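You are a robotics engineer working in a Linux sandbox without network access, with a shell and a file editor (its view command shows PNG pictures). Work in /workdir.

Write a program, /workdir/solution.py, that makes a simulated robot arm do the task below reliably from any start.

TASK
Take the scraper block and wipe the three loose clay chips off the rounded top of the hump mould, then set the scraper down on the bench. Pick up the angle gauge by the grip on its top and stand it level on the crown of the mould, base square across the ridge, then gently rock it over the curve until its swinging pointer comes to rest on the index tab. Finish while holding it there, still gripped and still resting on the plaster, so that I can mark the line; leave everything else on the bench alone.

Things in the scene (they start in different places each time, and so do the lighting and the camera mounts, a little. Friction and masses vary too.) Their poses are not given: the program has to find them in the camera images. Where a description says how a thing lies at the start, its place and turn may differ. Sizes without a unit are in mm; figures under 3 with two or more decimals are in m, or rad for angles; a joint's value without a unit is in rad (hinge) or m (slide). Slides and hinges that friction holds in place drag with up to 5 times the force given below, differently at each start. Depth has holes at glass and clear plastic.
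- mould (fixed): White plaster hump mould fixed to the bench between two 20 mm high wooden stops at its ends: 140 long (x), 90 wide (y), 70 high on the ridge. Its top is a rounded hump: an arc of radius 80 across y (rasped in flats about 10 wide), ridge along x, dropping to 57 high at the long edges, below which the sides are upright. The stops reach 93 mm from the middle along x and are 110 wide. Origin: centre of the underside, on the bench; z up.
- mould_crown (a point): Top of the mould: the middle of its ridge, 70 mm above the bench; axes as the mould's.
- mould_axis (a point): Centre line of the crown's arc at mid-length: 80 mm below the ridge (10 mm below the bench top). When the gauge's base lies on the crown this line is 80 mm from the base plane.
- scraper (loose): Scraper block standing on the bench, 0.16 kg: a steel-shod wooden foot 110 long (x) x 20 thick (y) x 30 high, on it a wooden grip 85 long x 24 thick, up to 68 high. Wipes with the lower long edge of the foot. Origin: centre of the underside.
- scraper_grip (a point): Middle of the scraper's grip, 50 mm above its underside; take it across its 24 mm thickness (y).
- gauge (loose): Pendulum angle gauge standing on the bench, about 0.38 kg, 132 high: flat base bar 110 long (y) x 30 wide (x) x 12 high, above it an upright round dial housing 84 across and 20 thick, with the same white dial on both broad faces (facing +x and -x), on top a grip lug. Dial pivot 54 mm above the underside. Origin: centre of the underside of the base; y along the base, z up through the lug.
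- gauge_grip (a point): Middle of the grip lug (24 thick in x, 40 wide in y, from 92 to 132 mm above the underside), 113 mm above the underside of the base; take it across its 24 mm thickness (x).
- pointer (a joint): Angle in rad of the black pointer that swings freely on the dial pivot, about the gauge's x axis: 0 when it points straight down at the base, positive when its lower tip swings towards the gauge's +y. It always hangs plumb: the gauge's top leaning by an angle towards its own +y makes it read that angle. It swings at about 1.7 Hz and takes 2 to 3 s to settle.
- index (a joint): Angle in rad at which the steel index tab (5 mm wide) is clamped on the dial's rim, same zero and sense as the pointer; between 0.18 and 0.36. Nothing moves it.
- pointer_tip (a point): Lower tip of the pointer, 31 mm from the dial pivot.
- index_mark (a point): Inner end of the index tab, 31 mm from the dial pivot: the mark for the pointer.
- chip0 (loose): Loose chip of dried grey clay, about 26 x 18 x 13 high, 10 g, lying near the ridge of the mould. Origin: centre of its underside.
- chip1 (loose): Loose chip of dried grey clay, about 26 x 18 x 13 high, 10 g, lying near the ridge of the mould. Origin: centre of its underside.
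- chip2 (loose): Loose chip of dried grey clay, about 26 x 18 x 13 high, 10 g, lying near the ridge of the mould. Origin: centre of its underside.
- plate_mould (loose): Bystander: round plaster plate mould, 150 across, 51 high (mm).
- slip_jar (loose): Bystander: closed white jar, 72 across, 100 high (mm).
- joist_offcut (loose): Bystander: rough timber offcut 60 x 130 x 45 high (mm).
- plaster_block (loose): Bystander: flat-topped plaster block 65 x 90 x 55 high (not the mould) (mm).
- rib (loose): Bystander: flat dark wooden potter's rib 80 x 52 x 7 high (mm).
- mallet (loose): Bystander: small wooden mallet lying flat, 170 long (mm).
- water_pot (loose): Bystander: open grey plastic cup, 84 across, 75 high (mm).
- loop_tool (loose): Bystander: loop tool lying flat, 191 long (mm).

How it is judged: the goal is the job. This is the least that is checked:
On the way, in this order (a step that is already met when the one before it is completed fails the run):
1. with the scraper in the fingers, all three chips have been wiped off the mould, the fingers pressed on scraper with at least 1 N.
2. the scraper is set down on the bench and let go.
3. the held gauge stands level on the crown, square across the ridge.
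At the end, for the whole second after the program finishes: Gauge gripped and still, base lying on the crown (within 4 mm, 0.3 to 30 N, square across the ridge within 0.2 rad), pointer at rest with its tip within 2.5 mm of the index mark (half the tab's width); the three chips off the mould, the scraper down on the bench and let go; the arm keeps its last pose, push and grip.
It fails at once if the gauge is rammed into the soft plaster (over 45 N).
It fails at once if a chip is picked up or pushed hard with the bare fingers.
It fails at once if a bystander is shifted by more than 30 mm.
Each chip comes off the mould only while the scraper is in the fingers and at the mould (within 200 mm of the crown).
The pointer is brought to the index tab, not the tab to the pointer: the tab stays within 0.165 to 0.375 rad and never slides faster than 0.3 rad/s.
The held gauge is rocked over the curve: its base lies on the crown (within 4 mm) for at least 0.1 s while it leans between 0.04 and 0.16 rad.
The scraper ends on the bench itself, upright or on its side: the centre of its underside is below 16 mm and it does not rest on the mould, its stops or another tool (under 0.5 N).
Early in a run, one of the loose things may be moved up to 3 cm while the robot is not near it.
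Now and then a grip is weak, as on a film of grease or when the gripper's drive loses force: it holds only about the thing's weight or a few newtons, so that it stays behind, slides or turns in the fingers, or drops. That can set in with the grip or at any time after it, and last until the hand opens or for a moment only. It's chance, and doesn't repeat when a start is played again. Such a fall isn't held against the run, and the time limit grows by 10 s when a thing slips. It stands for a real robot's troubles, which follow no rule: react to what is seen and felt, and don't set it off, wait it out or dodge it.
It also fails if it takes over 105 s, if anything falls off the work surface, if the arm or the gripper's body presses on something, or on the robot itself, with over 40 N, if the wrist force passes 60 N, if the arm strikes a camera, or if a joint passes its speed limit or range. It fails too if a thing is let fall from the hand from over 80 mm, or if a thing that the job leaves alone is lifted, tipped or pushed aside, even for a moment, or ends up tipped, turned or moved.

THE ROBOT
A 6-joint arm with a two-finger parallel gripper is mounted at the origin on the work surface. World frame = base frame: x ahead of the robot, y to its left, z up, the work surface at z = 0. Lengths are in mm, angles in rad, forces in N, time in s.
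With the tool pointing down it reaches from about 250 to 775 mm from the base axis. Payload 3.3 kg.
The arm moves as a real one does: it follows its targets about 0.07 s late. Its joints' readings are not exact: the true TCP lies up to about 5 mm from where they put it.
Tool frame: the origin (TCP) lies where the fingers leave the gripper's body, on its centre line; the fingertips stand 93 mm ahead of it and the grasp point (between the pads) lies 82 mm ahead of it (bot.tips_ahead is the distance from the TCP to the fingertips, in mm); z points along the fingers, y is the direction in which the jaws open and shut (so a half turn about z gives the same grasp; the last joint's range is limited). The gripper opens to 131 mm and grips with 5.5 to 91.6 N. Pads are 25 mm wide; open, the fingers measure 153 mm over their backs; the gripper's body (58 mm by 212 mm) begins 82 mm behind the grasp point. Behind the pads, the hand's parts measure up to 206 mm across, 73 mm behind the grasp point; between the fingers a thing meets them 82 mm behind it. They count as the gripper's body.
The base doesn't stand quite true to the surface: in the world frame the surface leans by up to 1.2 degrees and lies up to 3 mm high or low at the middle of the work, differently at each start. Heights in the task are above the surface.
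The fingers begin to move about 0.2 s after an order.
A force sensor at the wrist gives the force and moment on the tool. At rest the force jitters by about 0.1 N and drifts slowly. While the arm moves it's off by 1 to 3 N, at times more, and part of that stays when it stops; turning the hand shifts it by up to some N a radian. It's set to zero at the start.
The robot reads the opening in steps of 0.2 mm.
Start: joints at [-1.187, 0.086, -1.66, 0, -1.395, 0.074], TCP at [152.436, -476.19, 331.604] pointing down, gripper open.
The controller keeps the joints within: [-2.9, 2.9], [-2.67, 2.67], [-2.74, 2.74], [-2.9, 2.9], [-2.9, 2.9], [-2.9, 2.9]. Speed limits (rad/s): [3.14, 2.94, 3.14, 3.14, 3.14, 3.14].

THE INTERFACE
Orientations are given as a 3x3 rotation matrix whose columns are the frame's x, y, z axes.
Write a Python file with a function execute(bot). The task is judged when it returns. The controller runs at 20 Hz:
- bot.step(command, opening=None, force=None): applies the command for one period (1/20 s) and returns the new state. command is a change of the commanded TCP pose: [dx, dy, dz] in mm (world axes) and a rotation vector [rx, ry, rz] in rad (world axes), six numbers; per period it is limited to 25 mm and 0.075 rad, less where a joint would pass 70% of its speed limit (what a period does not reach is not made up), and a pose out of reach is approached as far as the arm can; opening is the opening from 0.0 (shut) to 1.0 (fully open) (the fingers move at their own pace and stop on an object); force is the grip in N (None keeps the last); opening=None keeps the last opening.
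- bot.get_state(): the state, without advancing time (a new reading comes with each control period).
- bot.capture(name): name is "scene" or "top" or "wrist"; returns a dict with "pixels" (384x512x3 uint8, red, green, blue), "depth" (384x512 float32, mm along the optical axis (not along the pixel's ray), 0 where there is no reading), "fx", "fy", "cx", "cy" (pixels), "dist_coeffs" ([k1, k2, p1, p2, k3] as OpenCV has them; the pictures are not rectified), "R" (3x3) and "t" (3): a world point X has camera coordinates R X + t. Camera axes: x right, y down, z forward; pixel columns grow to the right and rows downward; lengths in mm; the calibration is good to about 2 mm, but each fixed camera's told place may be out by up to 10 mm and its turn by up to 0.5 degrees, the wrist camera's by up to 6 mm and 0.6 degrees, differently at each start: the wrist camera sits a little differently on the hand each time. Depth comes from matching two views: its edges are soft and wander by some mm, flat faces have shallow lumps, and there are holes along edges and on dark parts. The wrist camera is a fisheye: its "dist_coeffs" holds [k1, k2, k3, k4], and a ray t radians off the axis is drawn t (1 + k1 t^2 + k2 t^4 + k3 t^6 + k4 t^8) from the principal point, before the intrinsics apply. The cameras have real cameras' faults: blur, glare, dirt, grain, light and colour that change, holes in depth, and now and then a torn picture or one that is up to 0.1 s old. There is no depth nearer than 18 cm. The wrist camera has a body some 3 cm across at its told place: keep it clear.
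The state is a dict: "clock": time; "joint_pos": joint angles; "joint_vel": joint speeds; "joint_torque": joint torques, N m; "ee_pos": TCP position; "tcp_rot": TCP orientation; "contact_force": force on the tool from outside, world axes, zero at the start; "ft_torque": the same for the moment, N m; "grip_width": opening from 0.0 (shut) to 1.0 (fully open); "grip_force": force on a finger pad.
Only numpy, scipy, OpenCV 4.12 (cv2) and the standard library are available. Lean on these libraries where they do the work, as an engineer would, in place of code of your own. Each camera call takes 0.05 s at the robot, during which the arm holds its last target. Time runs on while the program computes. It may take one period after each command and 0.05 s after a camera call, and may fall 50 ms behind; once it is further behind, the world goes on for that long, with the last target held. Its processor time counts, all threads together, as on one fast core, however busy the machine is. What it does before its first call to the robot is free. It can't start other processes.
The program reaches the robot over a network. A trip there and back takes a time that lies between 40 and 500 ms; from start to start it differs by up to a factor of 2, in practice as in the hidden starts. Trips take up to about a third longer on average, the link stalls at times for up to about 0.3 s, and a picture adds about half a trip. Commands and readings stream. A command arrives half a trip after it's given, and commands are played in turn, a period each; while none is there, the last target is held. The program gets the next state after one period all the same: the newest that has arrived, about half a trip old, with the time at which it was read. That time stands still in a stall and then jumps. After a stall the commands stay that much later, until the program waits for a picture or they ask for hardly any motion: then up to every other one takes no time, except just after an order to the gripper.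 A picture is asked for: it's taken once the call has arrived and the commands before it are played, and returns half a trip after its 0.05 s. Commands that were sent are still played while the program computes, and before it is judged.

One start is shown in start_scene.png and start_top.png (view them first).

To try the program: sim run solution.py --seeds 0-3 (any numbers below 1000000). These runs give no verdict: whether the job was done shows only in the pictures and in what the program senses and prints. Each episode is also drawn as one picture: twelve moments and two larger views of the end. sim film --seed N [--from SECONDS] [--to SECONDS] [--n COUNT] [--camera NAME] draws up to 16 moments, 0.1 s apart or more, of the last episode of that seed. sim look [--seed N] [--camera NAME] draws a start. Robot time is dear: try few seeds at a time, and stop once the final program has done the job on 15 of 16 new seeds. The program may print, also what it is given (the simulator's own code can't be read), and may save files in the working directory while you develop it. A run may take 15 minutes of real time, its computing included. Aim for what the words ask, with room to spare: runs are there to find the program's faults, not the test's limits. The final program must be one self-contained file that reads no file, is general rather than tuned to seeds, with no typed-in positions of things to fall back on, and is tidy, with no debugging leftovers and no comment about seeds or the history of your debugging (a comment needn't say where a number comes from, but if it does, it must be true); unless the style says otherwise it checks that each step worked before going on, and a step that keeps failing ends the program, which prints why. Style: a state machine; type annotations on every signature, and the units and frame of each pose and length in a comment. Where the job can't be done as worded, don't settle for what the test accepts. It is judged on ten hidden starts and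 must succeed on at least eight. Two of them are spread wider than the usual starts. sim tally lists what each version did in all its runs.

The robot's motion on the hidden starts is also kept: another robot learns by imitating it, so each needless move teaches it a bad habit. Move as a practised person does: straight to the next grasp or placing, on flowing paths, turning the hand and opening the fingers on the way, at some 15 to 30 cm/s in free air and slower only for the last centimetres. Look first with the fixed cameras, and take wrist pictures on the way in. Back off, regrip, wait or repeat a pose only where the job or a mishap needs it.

View /workdir/start_scene.png

View /workdir/start_top.png

```bash
cd /workdir; ls -la; sim --help; sim run --help; sim look --help; sim film --help; nproc; python3 -c "import sys,scipy,numpy;print(sys.version,scipy.__version__,numpy.__version__)"; python3 -c "import matplotlib"
```

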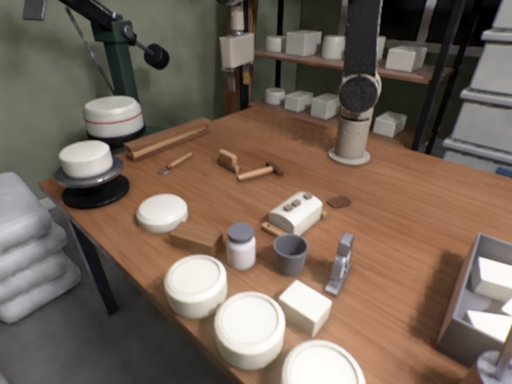

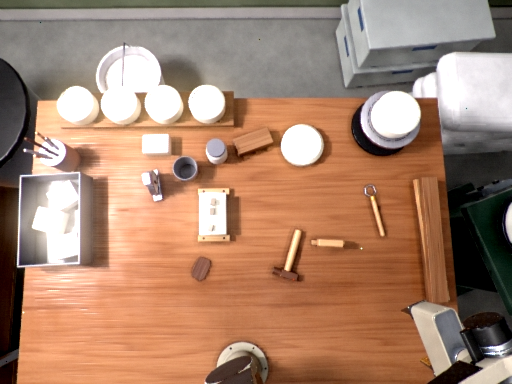

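```text
total 500
drwxr-xr-x  3 agent agent   4096 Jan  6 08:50 .
drwxr-xr-x 23 root  root    4096 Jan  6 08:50 ..
drwxr-xr-x  2 agent agent   4096 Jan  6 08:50 pics
-rw-r--r--  1 agent agent 232576 Jan  1  1970 start_scene.png
-rw-r--r--  1 agent agent 263512 Jan  1  1970 start_top.png
usage: sim [-h] {run,look,film,tally} ...

positional arguments:
  {run,look,film,tally}

options:
  -h, --help            show this help message and exit
usage: sim run [-h] [--seeds SEEDS] [--film] program

positional arguments:
  program

options:
  -h, --help     show this help message and exit
  --seeds SEEDS
  --film
usage: sim look [-h] [--seed SEED] [--camera CAMERA]

options:
  -h, --help       show this help message and exit
  --seed SEED
  --camera CAMERA
usage: sim film [-h] [--seed SEED] [--from START] [--to STOP] [--n N]
                [--camera CAMERA]

options:
  -h, --help       show this help message and exit
  --seed SEED
  --from START
  --to STOP
  --n N
  --camera CAMERA
4
3.13.15 (main, Aug  5 2026, 12:25:43) [GCC 15.3.0] 1.16.1 2.3.5
Traceback (most recent call last):
  File "<string>", line 1, in <module>
    import matplotlib
ModuleNotFoundError: No module named 'matplotlib'
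```

```bash
cd /workdir; for s in 0 1 2 3 4 5 6 7; do sim look --seed $s --camera top; done; sim look --seed 0 --camera wrist;  sim look --seed 0 --camera scene; ls -la pics; sim tally
```

```text
picture: /workdir/pics/look_1.png
picture: /workdir/pics/look_2.png
picture: /workdir/pics/look_3.png
picture: /workdir/pics/look_4.png
picture: /workdir/pics/look_5.png
picture: /workdir/pics/look_6.png
picture: /workdir/pics/look_7.png
picture: /workdir/pics/look_8.png
picture: /workdir/pics/look_9.png
picture: /workdir/pics/look_10.png
total 2812
drwxr-xr-x 2 agent agent   4096 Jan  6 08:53 .
drwxr-xr-x 3 agent agent   4096 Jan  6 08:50 ..
-rw-r--r-- 1 agent agent 252789 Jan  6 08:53 look_1.png
-rw-r--r-- 1 agent agent 378450 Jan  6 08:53 look_10.png
-rw-r--r-- 1 agent agent 238431 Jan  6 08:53 look_2.png
-rw-r--r-- 1 agent agent 369545 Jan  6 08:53 look_3.png
-rw-r--r-- 1 agent agent 284128 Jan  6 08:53 look_4.png
-rw-r--r-- 1 agent agent 257162 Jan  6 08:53 look_5.png
-rw-r--r-- 1 agent agent 226580 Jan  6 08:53 look_6.png
-rw-r--r-- 1 agent agent 364185 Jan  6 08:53 look_7.png
-rw-r--r-- 1 agent agent 258226 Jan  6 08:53 look_8.png
-rw-r--r-- 1 agent agent 220623 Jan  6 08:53 look_9.png
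no runs yet
```

```bash
cd /workdir; python3 -c "
import cv2,numpy as np
im=[cv2.imread(f'pics/look_{i}.png') for i in range(1,11)]
print([i.shape for i in im])
im=[cv2.resize(i,(512,384)) for i in im]+[np.zeros((384,512,3),np.uint8)]*2
cv2.imwrite('m.png',np.vstack([np.hstack(im[k*3:k*3+3]) for k in range(4)]))"
```

View /workdir/m.png

```text
[(384, 512, 3), (384, 512, 3), (384, 512, 3), (384, 512, 3), (384, 512, 3), (384, 512, 3), (384, 512, 3), (384, 512, 3), (384, 512, 3), (384, 512, 3)]
```

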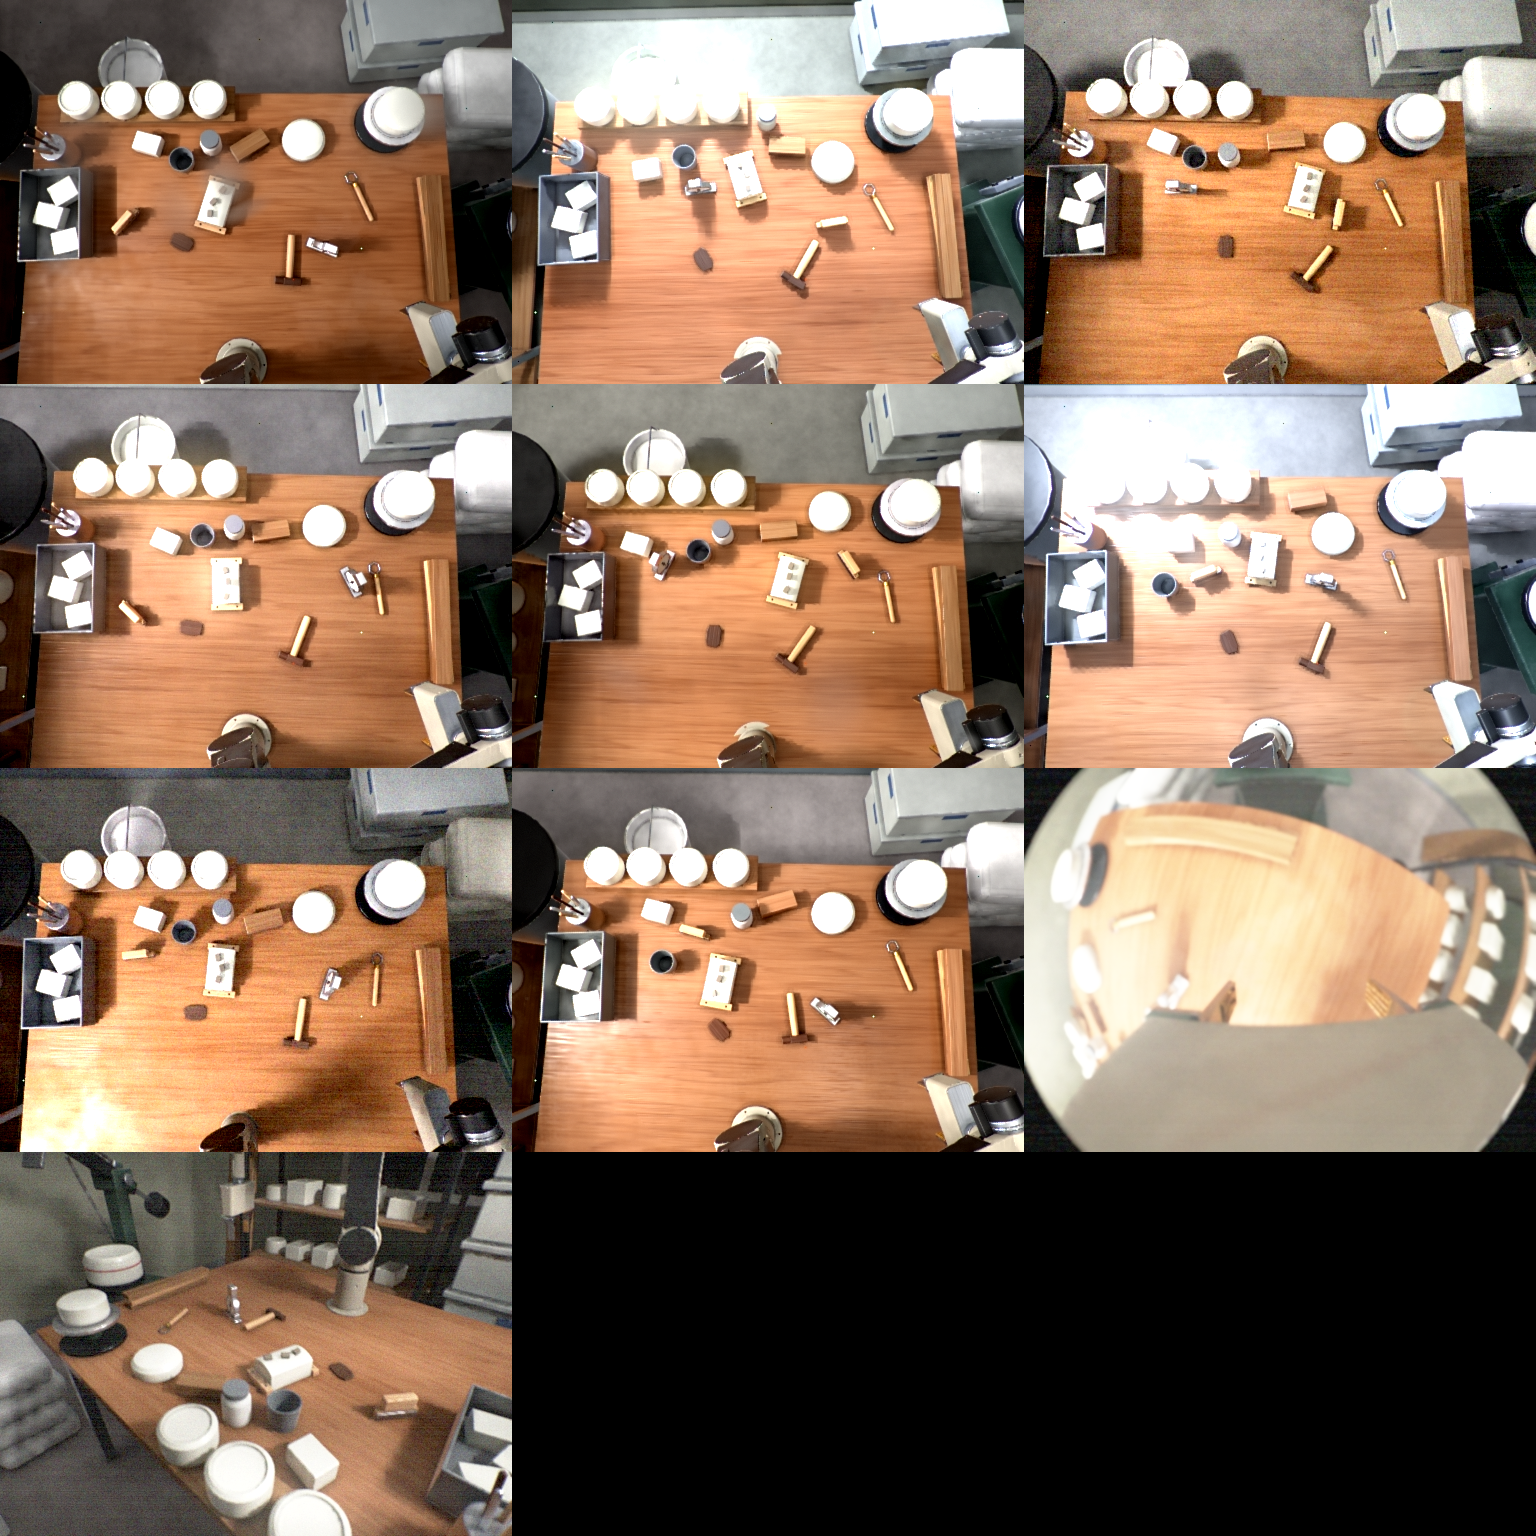

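```bash
cd /workdir; mkdir -p data; cat > cap.py <<'E'
import pickle,time,numpy as np,os,glob
def execute(bot):
    d={'state':bot.get_state(),'tips':bot.tips_ahead}
    print([a for a in dir(bot) if not a.startswith('_')])
    for n in ['top','scene','top','scene','wrist']:
        c=bot.capture(n); d.setdefault(n,[]).append(dict(c)); print(n,bot.get_state()['clock'])
    k=len(glob.glob('/workdir/data/cap_*.pkl'))
    pickle.dump(d,open(f'/workdir/data/cap_{k}_{os.getpid()}_{int(time.time()*1000)%100000}.pkl','wb'))
    if k==0:
        print(d['state'])
        for n in ['top','scene','wrist']: print(n,{a:b for a,b in d[n][0].items() if a not in('pixels','depth')})
E
time sim run cap.py --seeds 0-7; ls data
```

```text
seed 0: ran (2.53 s)
  peaks (forces smoothed over 0.04 s; joint_speed as a share of its limit): {'wrist_N': 0.02, 'joint_speed': 0.0}
  printed:
    ['PlanningError', 'capture', 'get_state', 'step', 'tips_ahead']
    top 0.175
    scene 0.425
    top 0.675
    scene 0.9083
    wrist 1.1583
    {'clock': 0.0, 'joint_pos': array([-1.18701267e+00,  8.64830090e-02, -1.66076228e+00,  1.17671802e-04,
           -1.39520309e+00,  7.39595817e-02]), 'joint_vel': array([ 4.50237686e-04, -1.93333234e-04, -8.61764910e-04, -2.97031940e-04,
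           -2.98442094e-04, -9.01256475e-05]), 'joint_torque': array([-1.19865192e-01, -2.20610723e+01,  1.91407908e+01, -9.66704347e-01,
            2.17925927e-02,  2.60545594e-03]), 'ee_pos': array([ 152.40542857, -476.05244653,  331.19258945]), 'tcp_rot': array([[ 3.04871380e-01, -9.52393509e-01, -2.12976369e-04],
           [-9.52393143e-01, -3.04871450e-01,  8.36857026e-04],
           [-8.61947614e-04, -5.22965223e-05, -9.99999627e-01]]), 'contact_force': array([0., 0., 0.]), 'ft_torque': array([-3.15423371e-05, -4.43810760e-04,  2.68465744e-04]), 'grip_force': 0.0, 'grip_width': 1.0002744320780608}
    top {'fx': 349.00800000000004, 'fy': 348.10400000000004, 'cx': 247.98000000000002, 'cy': 193.44400000000002, 'dist_coeffs': array([-0.05142,  0.05377, -0.00019,  0.00067, -0.01749]), 'R': array([[-0.01017695, -0.99990343, -0.00946356],
           [-0.99200525,  0.01128616, -0.12569094],
           [ 0.12578561,  0.00810875, -0.99202431]]), 't': array([ -19.10646914,  577.9476511 , 1160.05274788])}
    scene {'fx': 312.088, 'fy': 311.704, 'cx': 254.596, 'cy': 193.084, 'dist_coeffs': array([-5.351e-02,  6.217e-02,  3.000e-05,  8.800e-04, -2.040e-02]), 'R': array([[-0.67139319,  0.74082761,  0.02014026],
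           [ 0.40415816,  0.38878702, -0.82794978],
           [-0.62119833, -0.54774   , -0.56044048]]), 't': array([ 377.61859068, -150.23935536, 1305.00520277])}
    wrist {'fx': 204.34285714285716, 'fy': 205.0285714285714, 'cx': 255.5, 'cy': 191.5, 'dist_coeffs': array([-0.0314, -0.0143,  0.    ,  0.    ]), 'R': array([[-0.95235641, -0.30498286, -0.00165294],
           [-0.29560595,  0.92171454,  0.25111635],
           [-0.07506264,  0.23964088, -0.9679555 ]]), 't': array([ 22.27310229, 451.36005386, 552.63661345])}
seed 1: ran (2.46 s)
  peaks (forces smoothed over 0.04 s; joint_speed as a share of its limit): {'wrist_N': 0.02, 'joint_speed': 0.0}
  printed:
    ['PlanningError', 'capture', 'get_state', 'step', 'tips_ahead']
    top 0.175
    scene 0.4083
    top 0.6333
    scene 0.8667
    wrist 1.1
seed 2: ran (2.75 s)
  peaks (forces smoothed over 0.04 s; joint_speed as a share of its limit): {'wrist_N': 0.03, 'joint_speed': 0.0}
  printed:
    ['PlanningError', 'capture', 'get_state', 'step', 'tips_ahead']
    top 0.2167
    scene 0.5083
    top 0.7917
    scene 1.0833
    wrist 1.375
seed 3: ran (2.3 s)
  peaks (forces smoothed over 0.04 s; joint_speed as a share of its limit): {'wrist_N': 0.03, 'joint_speed': 0.0}
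  printed:
    ['PlanningError', 'capture', 'get_state', 'step', 'tips_ahead']
    top 0.15
    scene 0.35
    top 0.55
    scene 0.75
    wrist 0.95
seed 4: ran (2.2 s)
  peaks (forces smoothed over 0.04 s; joint_speed as a share of its limit): {'wrist_N': 0.03, 'joint_speed': 0.0}
  printed:
    ['PlanningError', 'capture', 'get_state', 'step', 'tips_ahead']
    top 0.1417
    scene 0.3167
    top 0.5
    scene 0.675
    wrist 0.8583
seed 5: ran (2.8 s)
  peaks (forces smoothed over 0.04 s; joint_speed as a share of its limit): {'wrist_N': 0.02, 'joint_speed': 0.0}
  printed:
    ['PlanningError', 'capture', 'get_state', 'step', 'tips_ahead']
    top 0.2167
    scene 0.5167
    top 0.8167
    scene 1.1167
    wrist 1.4167
seed 6: ran (2.61 s)
  peaks (forces smoothed over 0.04 s; joint_speed as a share of its limit): {'wrist_N': 0.03, 'joint_speed': 0.0}
  printed:
    ['PlanningError', 'capture', 'get_state', 'step', 'tips_ahead']
    top 0.1917
    scene 0.4583
    top 0.7167
    scene 0.975
    wrist 1.2417
seed 7: ran (2.32 s)
  peaks (forces smoothed over 0.04 s; joint_speed as a share of its limit): {'wrist_N': 0.03, 'joint_speed': 0.0}
  printed:
    ['PlanningError', 'capture', 'get_state', 'step', 'tips_ahead']
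    top 0.15
    scene 0.3583
    top 0.5583
    scene 0.7583
    wrist 0.9667
8 run
cap_0_1459_63745.pkl
cap_1_1460_63885.pkl
cap_2_1462_63978.pkl
cap_3_1461_64053.pkl
cap_4_2475_67655.pkl
cap_5_2484_67748.pkl
cap_6_2478_67756.pkl
cap_7_2481_68079.pkl

real	0m8.150s
user	0m0.023s
sys	0m0.000s
```

```bash
cd /workdir; cat > util.py <<'E'
import pickle,glob,numpy as np,cv2
def rays(c,fish=False):
    u,v=np.meshgrid(np.arange(512.),np.arange(384.))
    K=np.array([[c['fx'],0,c['cx']],[0,c['fy'],c['cy']],[0,0,1]])
    p=np.stack([u,v],-1).reshape(-1,1,2)
    if fish:
        x=(u-c['cx'])/c['fx'];y=(v-c['cy'])/c['fy'];r=np.hypot(x,y)+1e-9
        t=np.linspace(0,1.7,500);k=c['dist_coeffs'];td=t*(1+k[0]*t**2+k[1]*t**4+k[2]*t**6+k[3]*t**8)
        th=np.minimum(np.interp(r,td,t),1.5);s=np.tan(th)/r
        return np.stack([x*s,y*s,np.ones_like(x)],-1)
    q=cv2.undistortPoints(p,K,c['dist_coeffs']).reshape(384,512,2)
    return np.dstack([q,np.ones((384,512))])
def cloud(c):
    P=rays(c,len(c['dist_coeffs'])==4)*c['depth'][...,None]
    return (P-c['t'])@c['R'],c['depth']>0
def hmap(P,x0=150,x1=900,y0=-550,y1=550,res=2,col=None):
    i=((x1-P[:,0])/res).astype(int);j=((y1-P[:,1])/res).astype(int)
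    H,W=int((x1-x0)/res),int((y1-y0)/res)
    ok=(i>=0)&(i<H)&(j>=0)&(j<W)&(P[:,2]<250)
    m=np.full((H,W),-50.);np.maximum.at(m,(i[ok],j[ok]),P[ok,2]);return m
def cm(m,lo=-10,hi=140):
    o=cv2.applyColorMap(np.clip((m-lo)/(hi-lo)*255,0,255).astype(np.uint8),cv2.COLORMAP_TURBO);o[m<=-50]=0;return o
E
python3 -c "
from util import *
fs=sorted(glob.glob('data/cap_*'))
d=pickle.load(open(fs[0],'rb'));print(d['tips'])
out=[]
for n in ['top','scene']:
    c=d[n][0];P,ok=cloud(c);z=np.where(ok,P[...,2],-50)
    print(-c['R'].T@c['t'])
    sl=(slice(100,300),slice(90,400)) if n=='top' else (slice(110,310),slice(120,430))
    out.append(np.hstack([cv2.resize(cm(z)[sl],None,fx=3,fy=3,interpolation=0),cv2.resize(c['pixels'][sl][...,::-1],None,fx=3,fy=3,interpolation=2)]))
    P2,ok2=cloud(d[n][1]);dd=(P2-P)[...,2][sl][(ok&ok2)[sl]];print(n,np.percentile(abs(dd),[50,90,99]))
cv2.imwrite('m.png',np.vstack(out))
for f in fs:
    d=pickle.load(open(f,'rb'));c=d['wrist'][0];s=d['state']
    print(s['tcp_rot'].T@(-c['R'].T@c['t']-s['ee_pos']),(s['tcp_rot'].T@c['R'].T).round(3).tolist())
"
```

View /workdir/m.png

```text
93.10000000000001
[ 427.21470927  -35.03400651 1223.26249554]
top [ 2.39655601  5.88825073 10.0155594 ]
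[1124.91806166  493.46437854  599.38176887]
scene [1.20657297 3.27176237 8.72564335]
[ 75.73948748 -21.63339784 -90.49217252] [[0.0, -0.968, -0.25], [1.0, 0.001, -0.002], [0.002, -0.25, 0.968]]
[ 75.73929401 -21.62340612 -90.51733629] [[0.0, -0.968, -0.25], [1.0, 0.001, -0.002], [0.002, -0.25, 0.968]]
[ 75.73981247 -21.61720884 -90.51440796] [[0.0, -0.968, -0.25], [1.0, 0.001, -0.002], [0.002, -0.25, 0.968]]
[ 75.74160869 -21.6298097  -90.51738732] [[0.0, -0.968, -0.25], [1.0, 0.001, -0.002], [0.002, -0.25, 0.968]]
[ 75.74096267 -21.62045147 -90.51525811] [[0.0, -0.968, -0.25], [1.0, 0.001, -0.002], [0.002, -0.25, 0.968]]
[ 75.74255346 -21.63732094 -90.52167198] [[0.0, -0.968, -0.25], [1.0, 0.001, -0.002], [0.002, -0.25, 0.968]]
[ 75.74068536 -21.62771693 -90.50396843] [[0.0, -0.968, -0.25], [1.0, 0.001, -0.002], [0.002, -0.25, 0.968]]
[ 75.74818506 -21.64194158 -90.50615786] [[0.0, -0.968, -0.25], [1.0, 0.001, -0.002], [0.002, -0.25, 0.968]]
```

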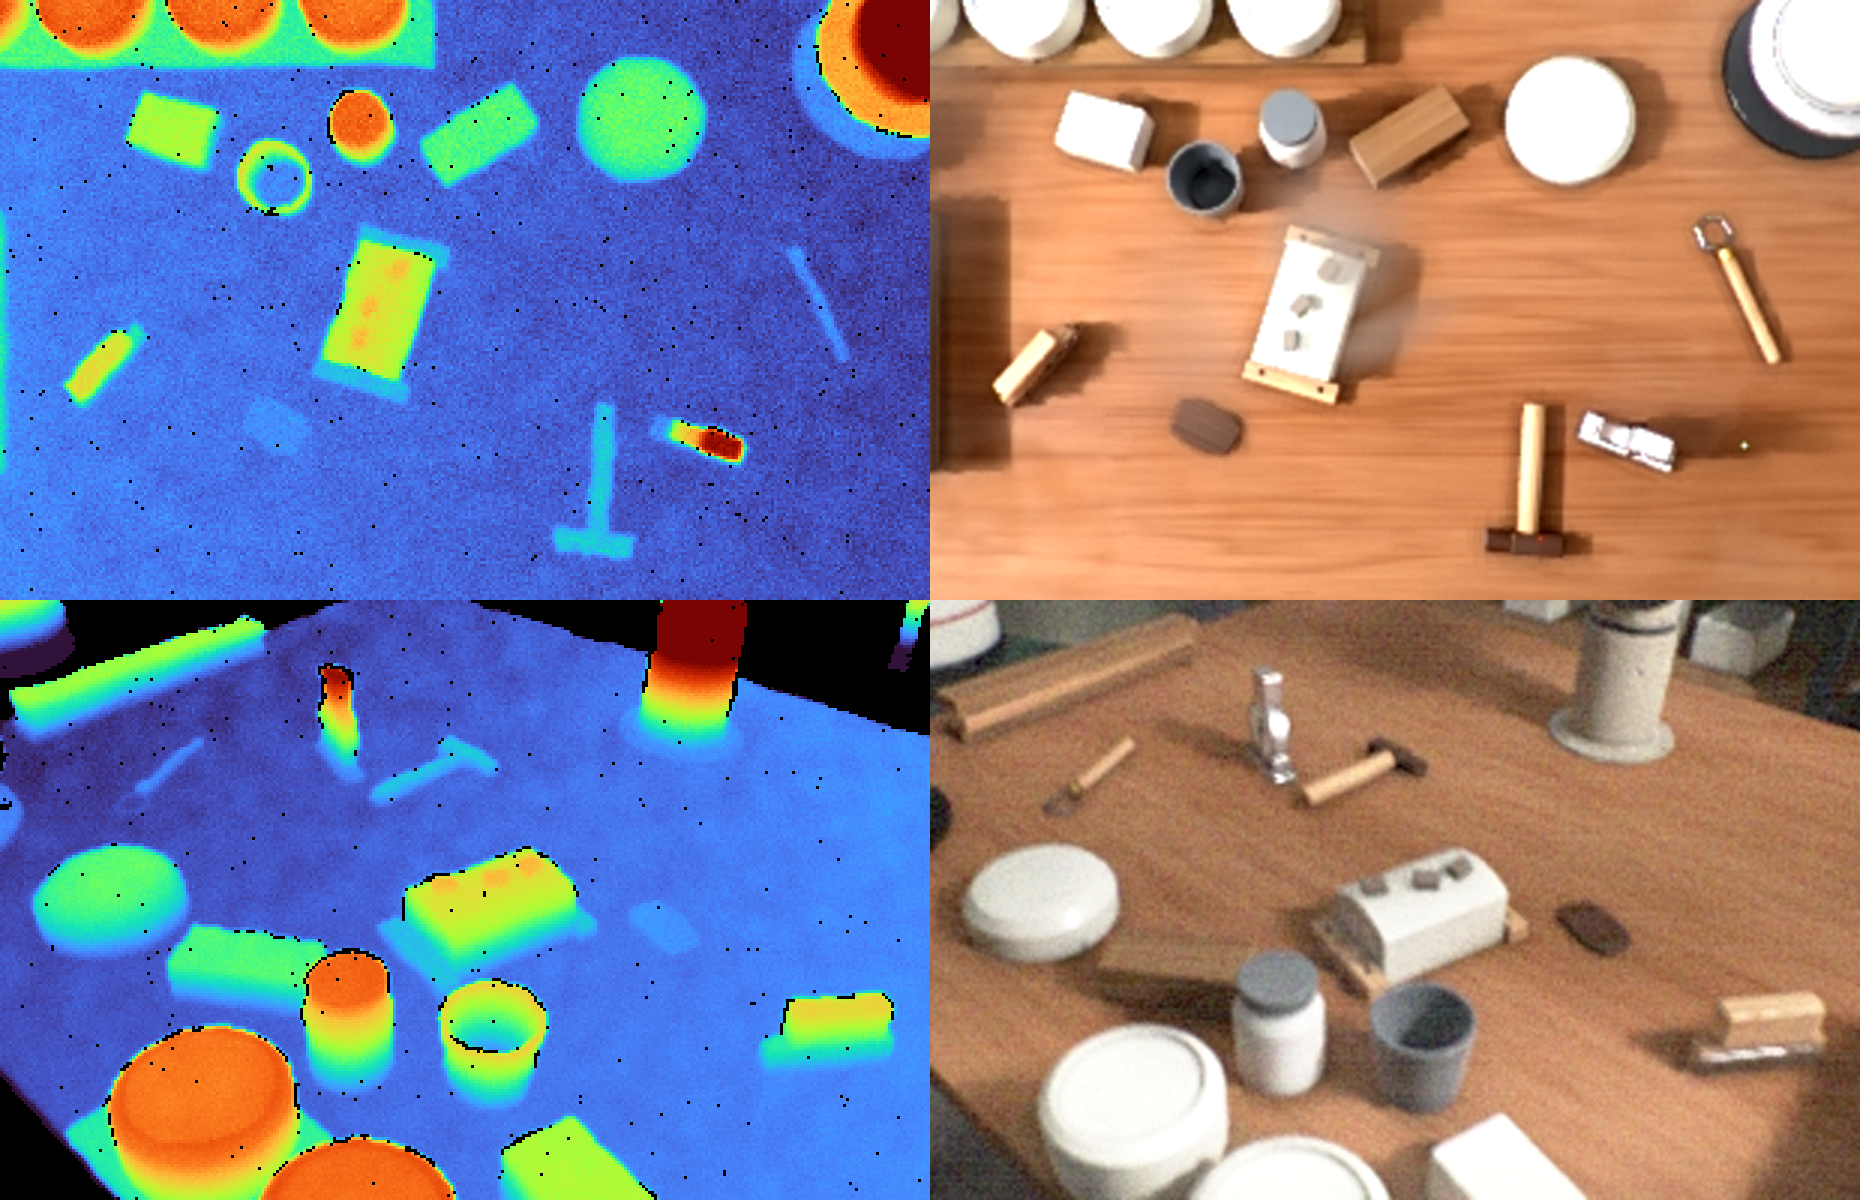

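```bash
cd /workdir; cat > t1.py <<'E'
from util import *
fs=sorted(glob.glob('data/cap_*'))
def plane(P):
    Q=P[(P[:,0]>200)&(P[:,0]<750)&(abs(P[:,1])<450)&(abs(P[:,2])<40)][::5]
    A=np.c_[Q[:,:2],np.ones(len(Q))];w=np.ones(len(Q),bool)
    for t in (15,8,5,4,4):
        c=np.linalg.lstsq(A[w],Q[w,2],rcond=None)[0];w=abs(A@c-Q[:,2])<t
    return c
o=[]
for f in fs:
    d=pickle.load(open(f,'rb'));r=[]
    for n in ['top','scene','wrist']:
        P,ok=cloud(d[n][0]);P=P[ok];c=plane(P);r.append((np.round(np.degrees(c[:2]),2),round(c@[500,0,1],1)))
        if n=='top':
            P[:,2]-=P[:,:2]@c[:2]+c[2];o.append(cv2.resize(cm(hmap(P,res=4)),None,fx=2,fy=2,interpolation=0))
    print(r)
o.append(o[0]*0)
cv2.imwrite('m.png',np.vstack([np.hstack(o[k*3:k*3+3]) for k in range(3)]))
E
python3 t1.py
```

View /workdir/m.png

```text
[(array([-0.15,  0.7 ]), np.float64(7.5)), (array([-0.35,  0.98]), np.float64(8.2)), (array([0.36, 0.69]), np.float64(9.6))]
[(array([1.07, 0.01]), np.float64(1.9)), (array([1.26, 0.17]), np.float64(-5.3)), (array([1.29, 0.36]), np.float64(2.3))]
[(array([0.41, 0.89]), np.float64(4.5)), (array([0.23, 1.25]), np.float64(-11.2)), (array([-0.05,  0.51]), np.float64(-3.4))]
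[(array([-1.05,  0.39]), np.float64(-3.5)), (array([-0.9,  0.2]), np.float64(-9.5)), (array([-0.91, -0.08]), np.float64(4.4))]
[(array([-0.84, -0.17]), np.float64(-2.3)), (array([-0.91, -0.17]), np.float64(9.8)), (array([-0.67, -0.18]), np.float64(1.1))]
[(array([0.87, 0.88]), np.float64(1.0)), (array([0.24, 1.08]), np.float64(0.3)), (array([0.27, 1.  ]), np.float64(4.1))]
[(array([-0.04,  1.01]), np.float64(-4.2)), (array([-0.25,  0.81]), np.float64(5.0)), (array([-0.1 ,  0.83]), np.float64(-2.9))]
[(array([-0.82, -0.19]), np.float64(2.3)), (array([-0.64,  0.24]), np.float64(4.3)), (array([-0.74,  0.25]), np.float64(9.7))]
```

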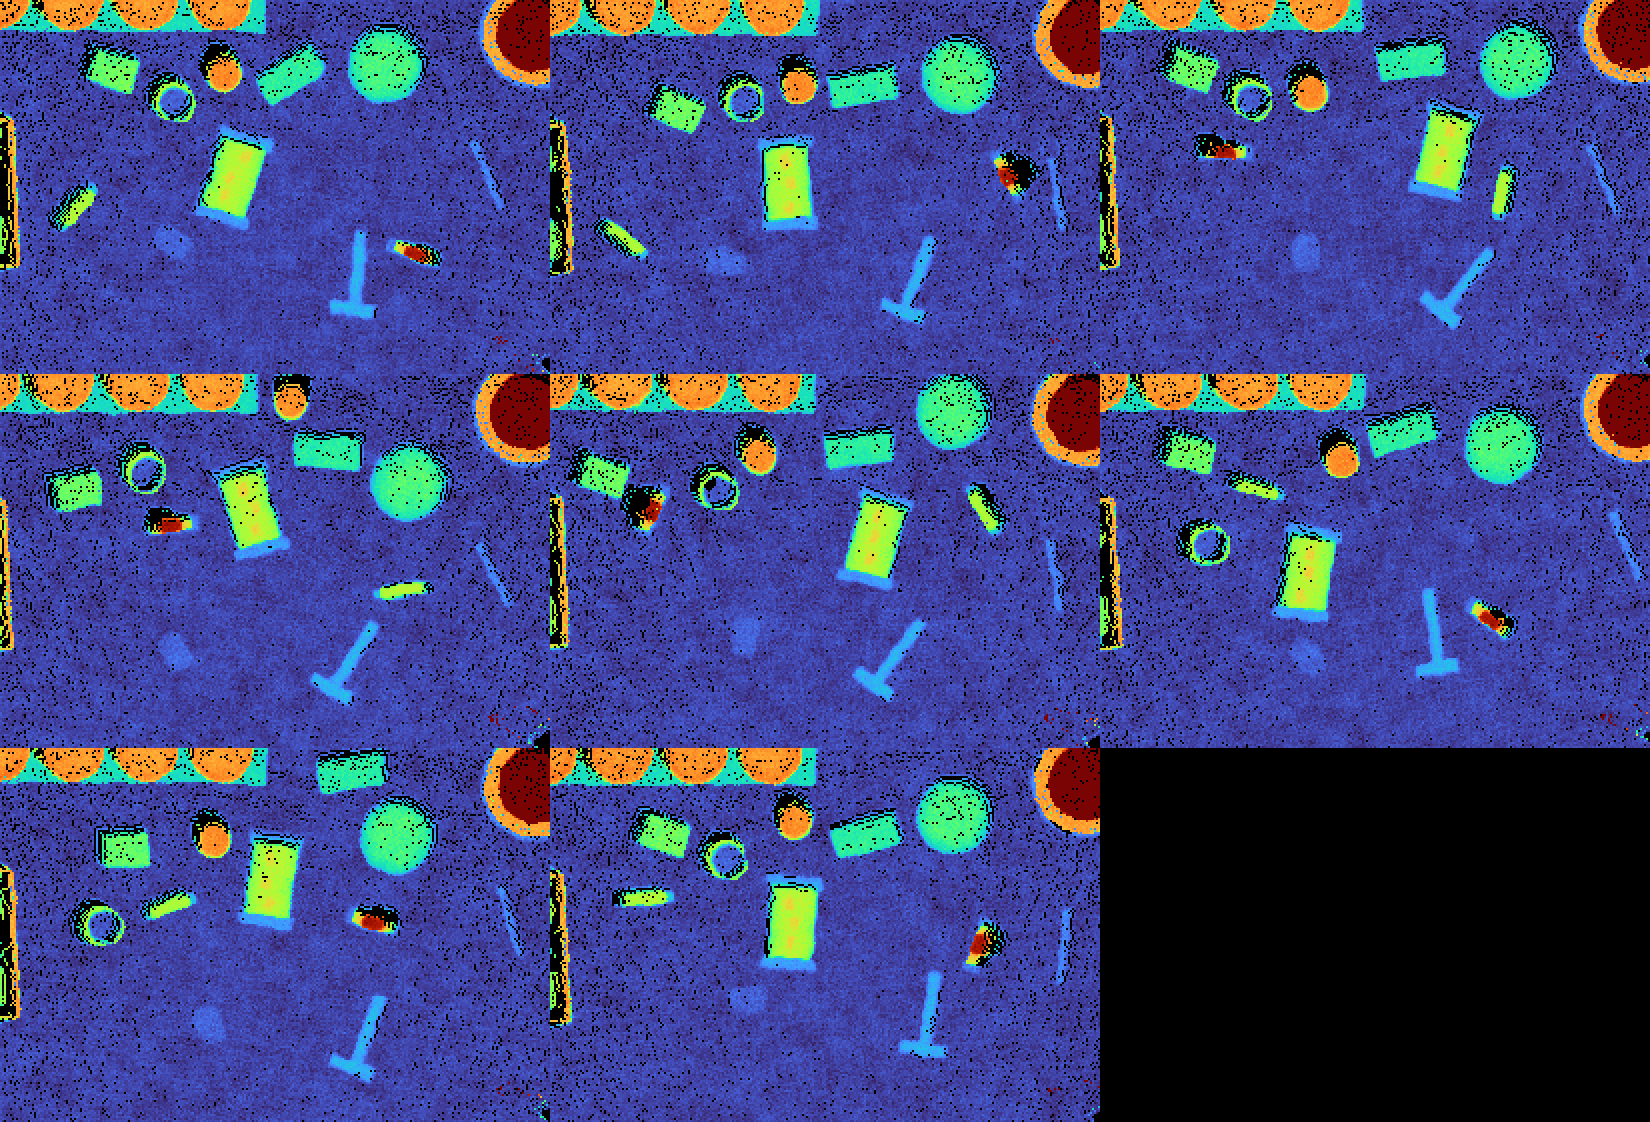

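```bash
cd /workdir; cat > core.py <<'E'
import numpy as np,cv2,pickle
from scipy import ndimage as ndi
from scipy.optimize import least_squares
from scipy.spatial.transform import Rotation as Rot, Slerp
from util import cloud
def rz(a): return Rot.from_euler('z',a).as_matrix()
def box(p,c,h):
    q=np.abs(p-c)-h; return np.linalg.norm(np.maximum(q,0),axis=-1)+np.minimum(q.max(-1),0)
def sd_m(p):
    return np.minimum(np.maximum(box(p,(0,0,35),(70,45,45)),np.hypot(p[:,1],p[:,2]+10)-80),box(np.abs(p),(81.5,0,0),(11.5,55,20)))
def sd_s(p): return np.minimum(box(p,(0,0,15),(55,10,15)),box(p,(0,0,49),(42.5,12,19)))
def sd_g(p):
    d=np.stack([np.hypot(p[:,1],p[:,2]-54),p[:,0]],-1)
    return np.minimum(np.minimum(box(p,(0,0,6),(15,55,6)),box(p,(0,0,112),(12,20,20))),box(d,(0,0),(42,10)))
def plane(P):
    Q=P[(P[:,0]>200)&(P[:,0]<750)&(abs(P[:,1])<450)&(abs(P[:,2])<40)][::5]
    A=np.c_[Q[:,:2],np.ones(len(Q))];w=np.ones(len(Q),bool)
    for t in (15,8,5,4,4):
        c=np.linalg.lstsq(A[w],Q[w,2],rcond=None)[0];w=abs(A@c-Q[:,2])<t
    return c
def lev(c):
    P,ok=cloud(c);P=P[ok];k=plane(P);P[:,2]-=P[:,:2]@k[:2]+k[2];return P,k
def fit(sd,P,x,gate=20):
    x=np.array(x,float)
    f=lambda x,Q:sd((Q-[x[0],x[1],0])@rz(x[2]))
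    P=P[(P[:,2]>8)&(np.hypot(*(P[:,:2]-x[:2]).T)<130)]
    for g in (gate,8):
        Q=P[abs(f(x,P))<g];Q=Q[::max(1,len(Q)//1500)]
        x=least_squares(f,x,args=(Q,),loss='cauchy',f_scale=2,x_scale=[1,1,.02]).x
    return x
def blobs(P,lo):
    Q=P[(P[:,2]>lo)&(P[:,2]<160)&(P[:,0]>200)&(P[:,0]<800)&(abs(P[:,1])<480)]
    ij=((Q[:,:2]-[200,-480])/5).astype(int);m=np.zeros((120,192),bool);m[ij[:,0],ij[:,1]]=1
    l,n=ndi.label(m,np.ones((3,3)));l=l[ij[:,0],ij[:,1]]
    for k in range(1,n+1):
        B=Q[l==k]
        if len(B)<40: continue
        (x,y),(a,b),t=cv2.minAreaRect(B[:,:2].astype(np.float32));t=np.radians(t)
        if a<b:a,b,t=b,a,t+np.pi/2
        yield x,y,t,a,b,np.percentile(B[:,2],90)
def find(P):
    B=list(blobs(P,42));best=lambda s:min(B,key=lambda b:abs(b[3]-s[0])+abs(b[4]-s[1])+2*abs(b[5]-s[2]))
    m,s,g=best((142,92,72)),best((87,26,68)),best((75,28,130))
    return fit(sd_m,P,m[:3]),fit(sd_s,P,s[:3]),fit(sd_g,P,(g[0],g[1],g[2]+np.pi/2))
def down(yaw): return rz(yaw)@np.diag([1.,-1,-1])
class Arm:
    def __init__(s,bot):
        s.bot=bot;st=bot.get_state();s.p=st['ee_pos'].copy();s.R=st['tcp_rot'].copy();s.log=[];s.pics=[]
    def step(s,p,R,**k):
        st=s.bot.step(np.r_[p-s.p,Rot.from_matrix(R@s.R.T).as_rotvec()],**k);s.p,s.R=p.copy(),R.copy();s.log.append((p.copy(),R.copy(),dict(st)));return st
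    def go(s,g,R,v=250,**k):
        p=np.array(g)-82*R[:,2];p0=s.p.copy();r=Rot.from_matrix(R@s.R.T).as_rotvec();R0=s.R.copy()
        n=int(max(np.linalg.norm(p-p0)/v,np.linalg.norm(r)/1.1,.3)*20*1.57)+1
        for i in range(1,n+1):
            u=.5-.5*np.cos(np.pi*i/n);s.step(p0+u*(p-p0),Rot.from_rotvec(u*r).as_matrix()@R0,**k)
    def wait(s,n,**k):
        for i in range(n): st=s.step(s.p,s.R,**k)
        return st
    def cap(s,n,tag):
        s.wait(3);c=dict(s.bot.capture(n));s.pics.append((tag,n,c,dict(s.bot.get_state())));return c
E
cat > ex1.py <<'E'
import sys;sys.path.insert(0,'/workdir')
from core import *
import time
def near(a,ref): return (a-ref+np.pi/2)%np.pi-np.pi/2+ref
def execute(bot):
  A=Arm(bot);info={}
  try:
    P,k=lev(A.cap('top','start'));A.cap('scene','start');m,s,g=find(P);print(m,s,g)
    zb=lambda x:k[0]*x[0]+k[1]*x[1]+k[2]
    at=lambda x,z:np.array([x[0],x[1],zb(x)+z])
    ya=near(g[2]+np.pi/2,np.arctan2(g[1],g[0]))
    A.go(at(g,230),down(ya),opening=.5)
    Pw,k=lev(A.cap('wrist','g_above'));g=fit(sd_g,Pw,g,35);print(g);info['g']=g
    ya=near(g[2]+np.pi/2,np.arctan2(g[1],g[0]));R=down(ya)
    n=R[:,1]*(1 if R[:2,1]@g[:2]<0 else -1)
    for off,z in((80,170),(150,160),(150,110)):
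        A.go(at(g,z)+n*off,R);A.cap('wrist',f'g_{off}_{z}')
    A.go(at(g,170)+n*100,R)
    yb=np.arctan2(n[1],n[0]);yb=(yb-np.arctan2(g[1],g[0])+np.pi)%(2*np.pi)-np.pi
    # hand leaning so the camera looks at the face
    Rt=Rot.from_rotvec(np.cross([0,0,1],n)*.6).as_matrix()@R
    A.go(at(g,160)+n*50,Rt);A.cap('wrist','g_tilt')
    A.go(at(g,165),R);Pw,k=lev(A.cap('wrist','g_pre'));g=fit(sd_g,Pw,g);print(g);info['g2']=g
    ya=near(g[2]+np.pi/2,ya);R=down(ya)
    A.go(at(g,113),R,100);A.cap('wrist','g_open');A.wait(25,opening=0,force=40);A.cap('wrist','g_grip')
    A.go(at(g,230),R,150);A.wait(8);A.cap('wrist','g_lift');A.cap('scene','g_lift')
    R2=down(near(m[2]+np.pi/2,ya))
    A.go(at(m,225),R2);A.cap('wrist','g_mould');A.cap('scene','g_mould');A.cap('top','g_mould')
    A.go(at(g,230),R);A.go(at(g,121),R,100);f0=A.wait(8)['contact_force'][2]
    for i in range(100):
        st=A.step(A.p-[0,0,.2],A.R)
        print(round(st['clock'],2),A.p[2].round(2),st['ee_pos'][2].round(2),st['contact_force'].round(1),st['ft_torque'].round(2),round(st['grip_force'],1),round(st['grip_width']*131,1)) if st['contact_force'][2]-f0>.5 else 0
        if st['contact_force'][2]-f0>14:break
    for i in range(10): st=A.wait(1);print(A.p[2].round(2),st['ee_pos'][2].round(2),st['contact_force'].round(1))
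  finally:
    pickle.dump((A.log,A.pics,info),open(f'/workdir/data/ex1_{int(time.time()*100)}.pkl','wb'))
E
sim run ex1.py --seeds 0; sim run ex1.py --seeds 6 | head -12; ls data pics
```

```text
seed 0: ran (27.3 s)
  peaks (forces smoothed over 0.04 s; joint_speed as a share of its limit): {'wrist_N': 17.6, 'joint_speed': 0.35}
  printed:
    [545.95995362  82.95476656   2.82775754] [484.86494267 395.61069422   2.43742294] [ 393.99027218 -279.9413313     2.80772779]
    [ 386.99010589 -281.13688048    2.77749543]
    [ 386.67473041 -280.76346902    2.78461939]
    25.07 197.5 198.69 [ 0.7  0.  -2.4] [ 0.05  0.01 -0.  ] 39.5 23.8
    25.12 197.3 198.62 [0.5 0.2 1.3] [ 0.1   0.11 -0.01] 39.5 23.8
    25.17 197.1 198.61 [0.1 0.3 2.1] [ 0.08  0.26 -0.02] 39.5 23.8
    25.22 196.9 198.6 [-0.   0.7  4.4] [ 0.19  0.37 -0.02] 39.5 23.8
    25.27 196.7 198.56 [-0.1  1.2  7.2] [ 0.33  0.46 -0.02] 39.4 23.8
    25.32 196.5 198.55 [-0.3  1.7  9.5] [ 0.4   0.55 -0.02] 39.5 23.8
    25.38 196.3 198.54 [-0.5  1.9 11.3] [ 0.44  0.65 -0.02] 39.5 23.8
    196.3 198.54 [-0.5  2.4 13.1]
    196.3 198.51 [-0.5  2.7 14.6]
    196.3 198.51 [-0.6  2.8 16.5]
    196.3 198.51 [-0.7  2.9 17.1]
    196.3 198.51 [-0.7  2.9 17.3]
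    196.3 198.51 [-0.7  2.9 17.3]
    196.3 198.5 [-0.8  3.1 17.2]
    196.3 198.52 [-0.7  2.9 17.3]
    196.3 198.51 [-0.8  3.  17.3]
    196.3 198.51 [-0.8  3.  17.3]
seed 0 drawn, picture: /workdir/pics/film_9_0.png
1 run
seed 6: ran (28.17 s, 0.1 s of it while the program computed)
  peaks (forces smoothed over 0.04 s; joint_speed as a share of its limit): {'wrist_N': 15.73, 'joint_speed': 0.42}
  printed:
    [550.20911014  65.93667271   3.06007943] [598.93236828 361.74895702   1.67276645] [ 505.44255913 -309.22835698    4.37706053]
    [ 504.23619438 -310.09003279    4.38875181]
    [ 504.8705959  -310.09038798    4.3723379 ]
    25.83 201.82 203.1 [-0.6  0.4  0.3] [ 0.11  0.1  -0.01] 39.9 23.8
    25.88 201.62 203.08 [-1.1  0.7  1.1] [ 0.16  0.17 -0.02] 39.9 23.8
    25.93 201.42 203.1 [-1.4  0.9  1.1] [ 0.2   0.23 -0.01] 39.9 23.8
    25.98 201.22 203.07 [-1.6  0.5  1.2] [ 0.11  0.3  -0.03] 39.9 23.8
    26.03 201.02 203.07 [-2.4  1.4  7. ] [ 0.32  0.46 -0.03] 39.9 23.8
    26.08 200.82 203.05 [-2.4  1.6  7.8] [ 0.34  0.48 -0.04] 39.9 23.8
data:
cap_0_1459_63745.pkl
cap_1_1460_63885.pkl
cap_2_1462_63978.pkl
cap_3_1461_64053.pkl
cap_4_2475_67655.pkl
cap_5_2484_67748.pkl
cap_6_2478_67756.pkl
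cap_7_2481_68079.pkl
ex1_179922590605.pkl
ex1_179922592572.pkl

pics:
film_10_6.png
film_9_0.png
look_1.png
look_10.png
look_2.png
look_3.png
look_4.png
look_5.png
look_6.png
look_7.png
look_8.png
look_9.png
```

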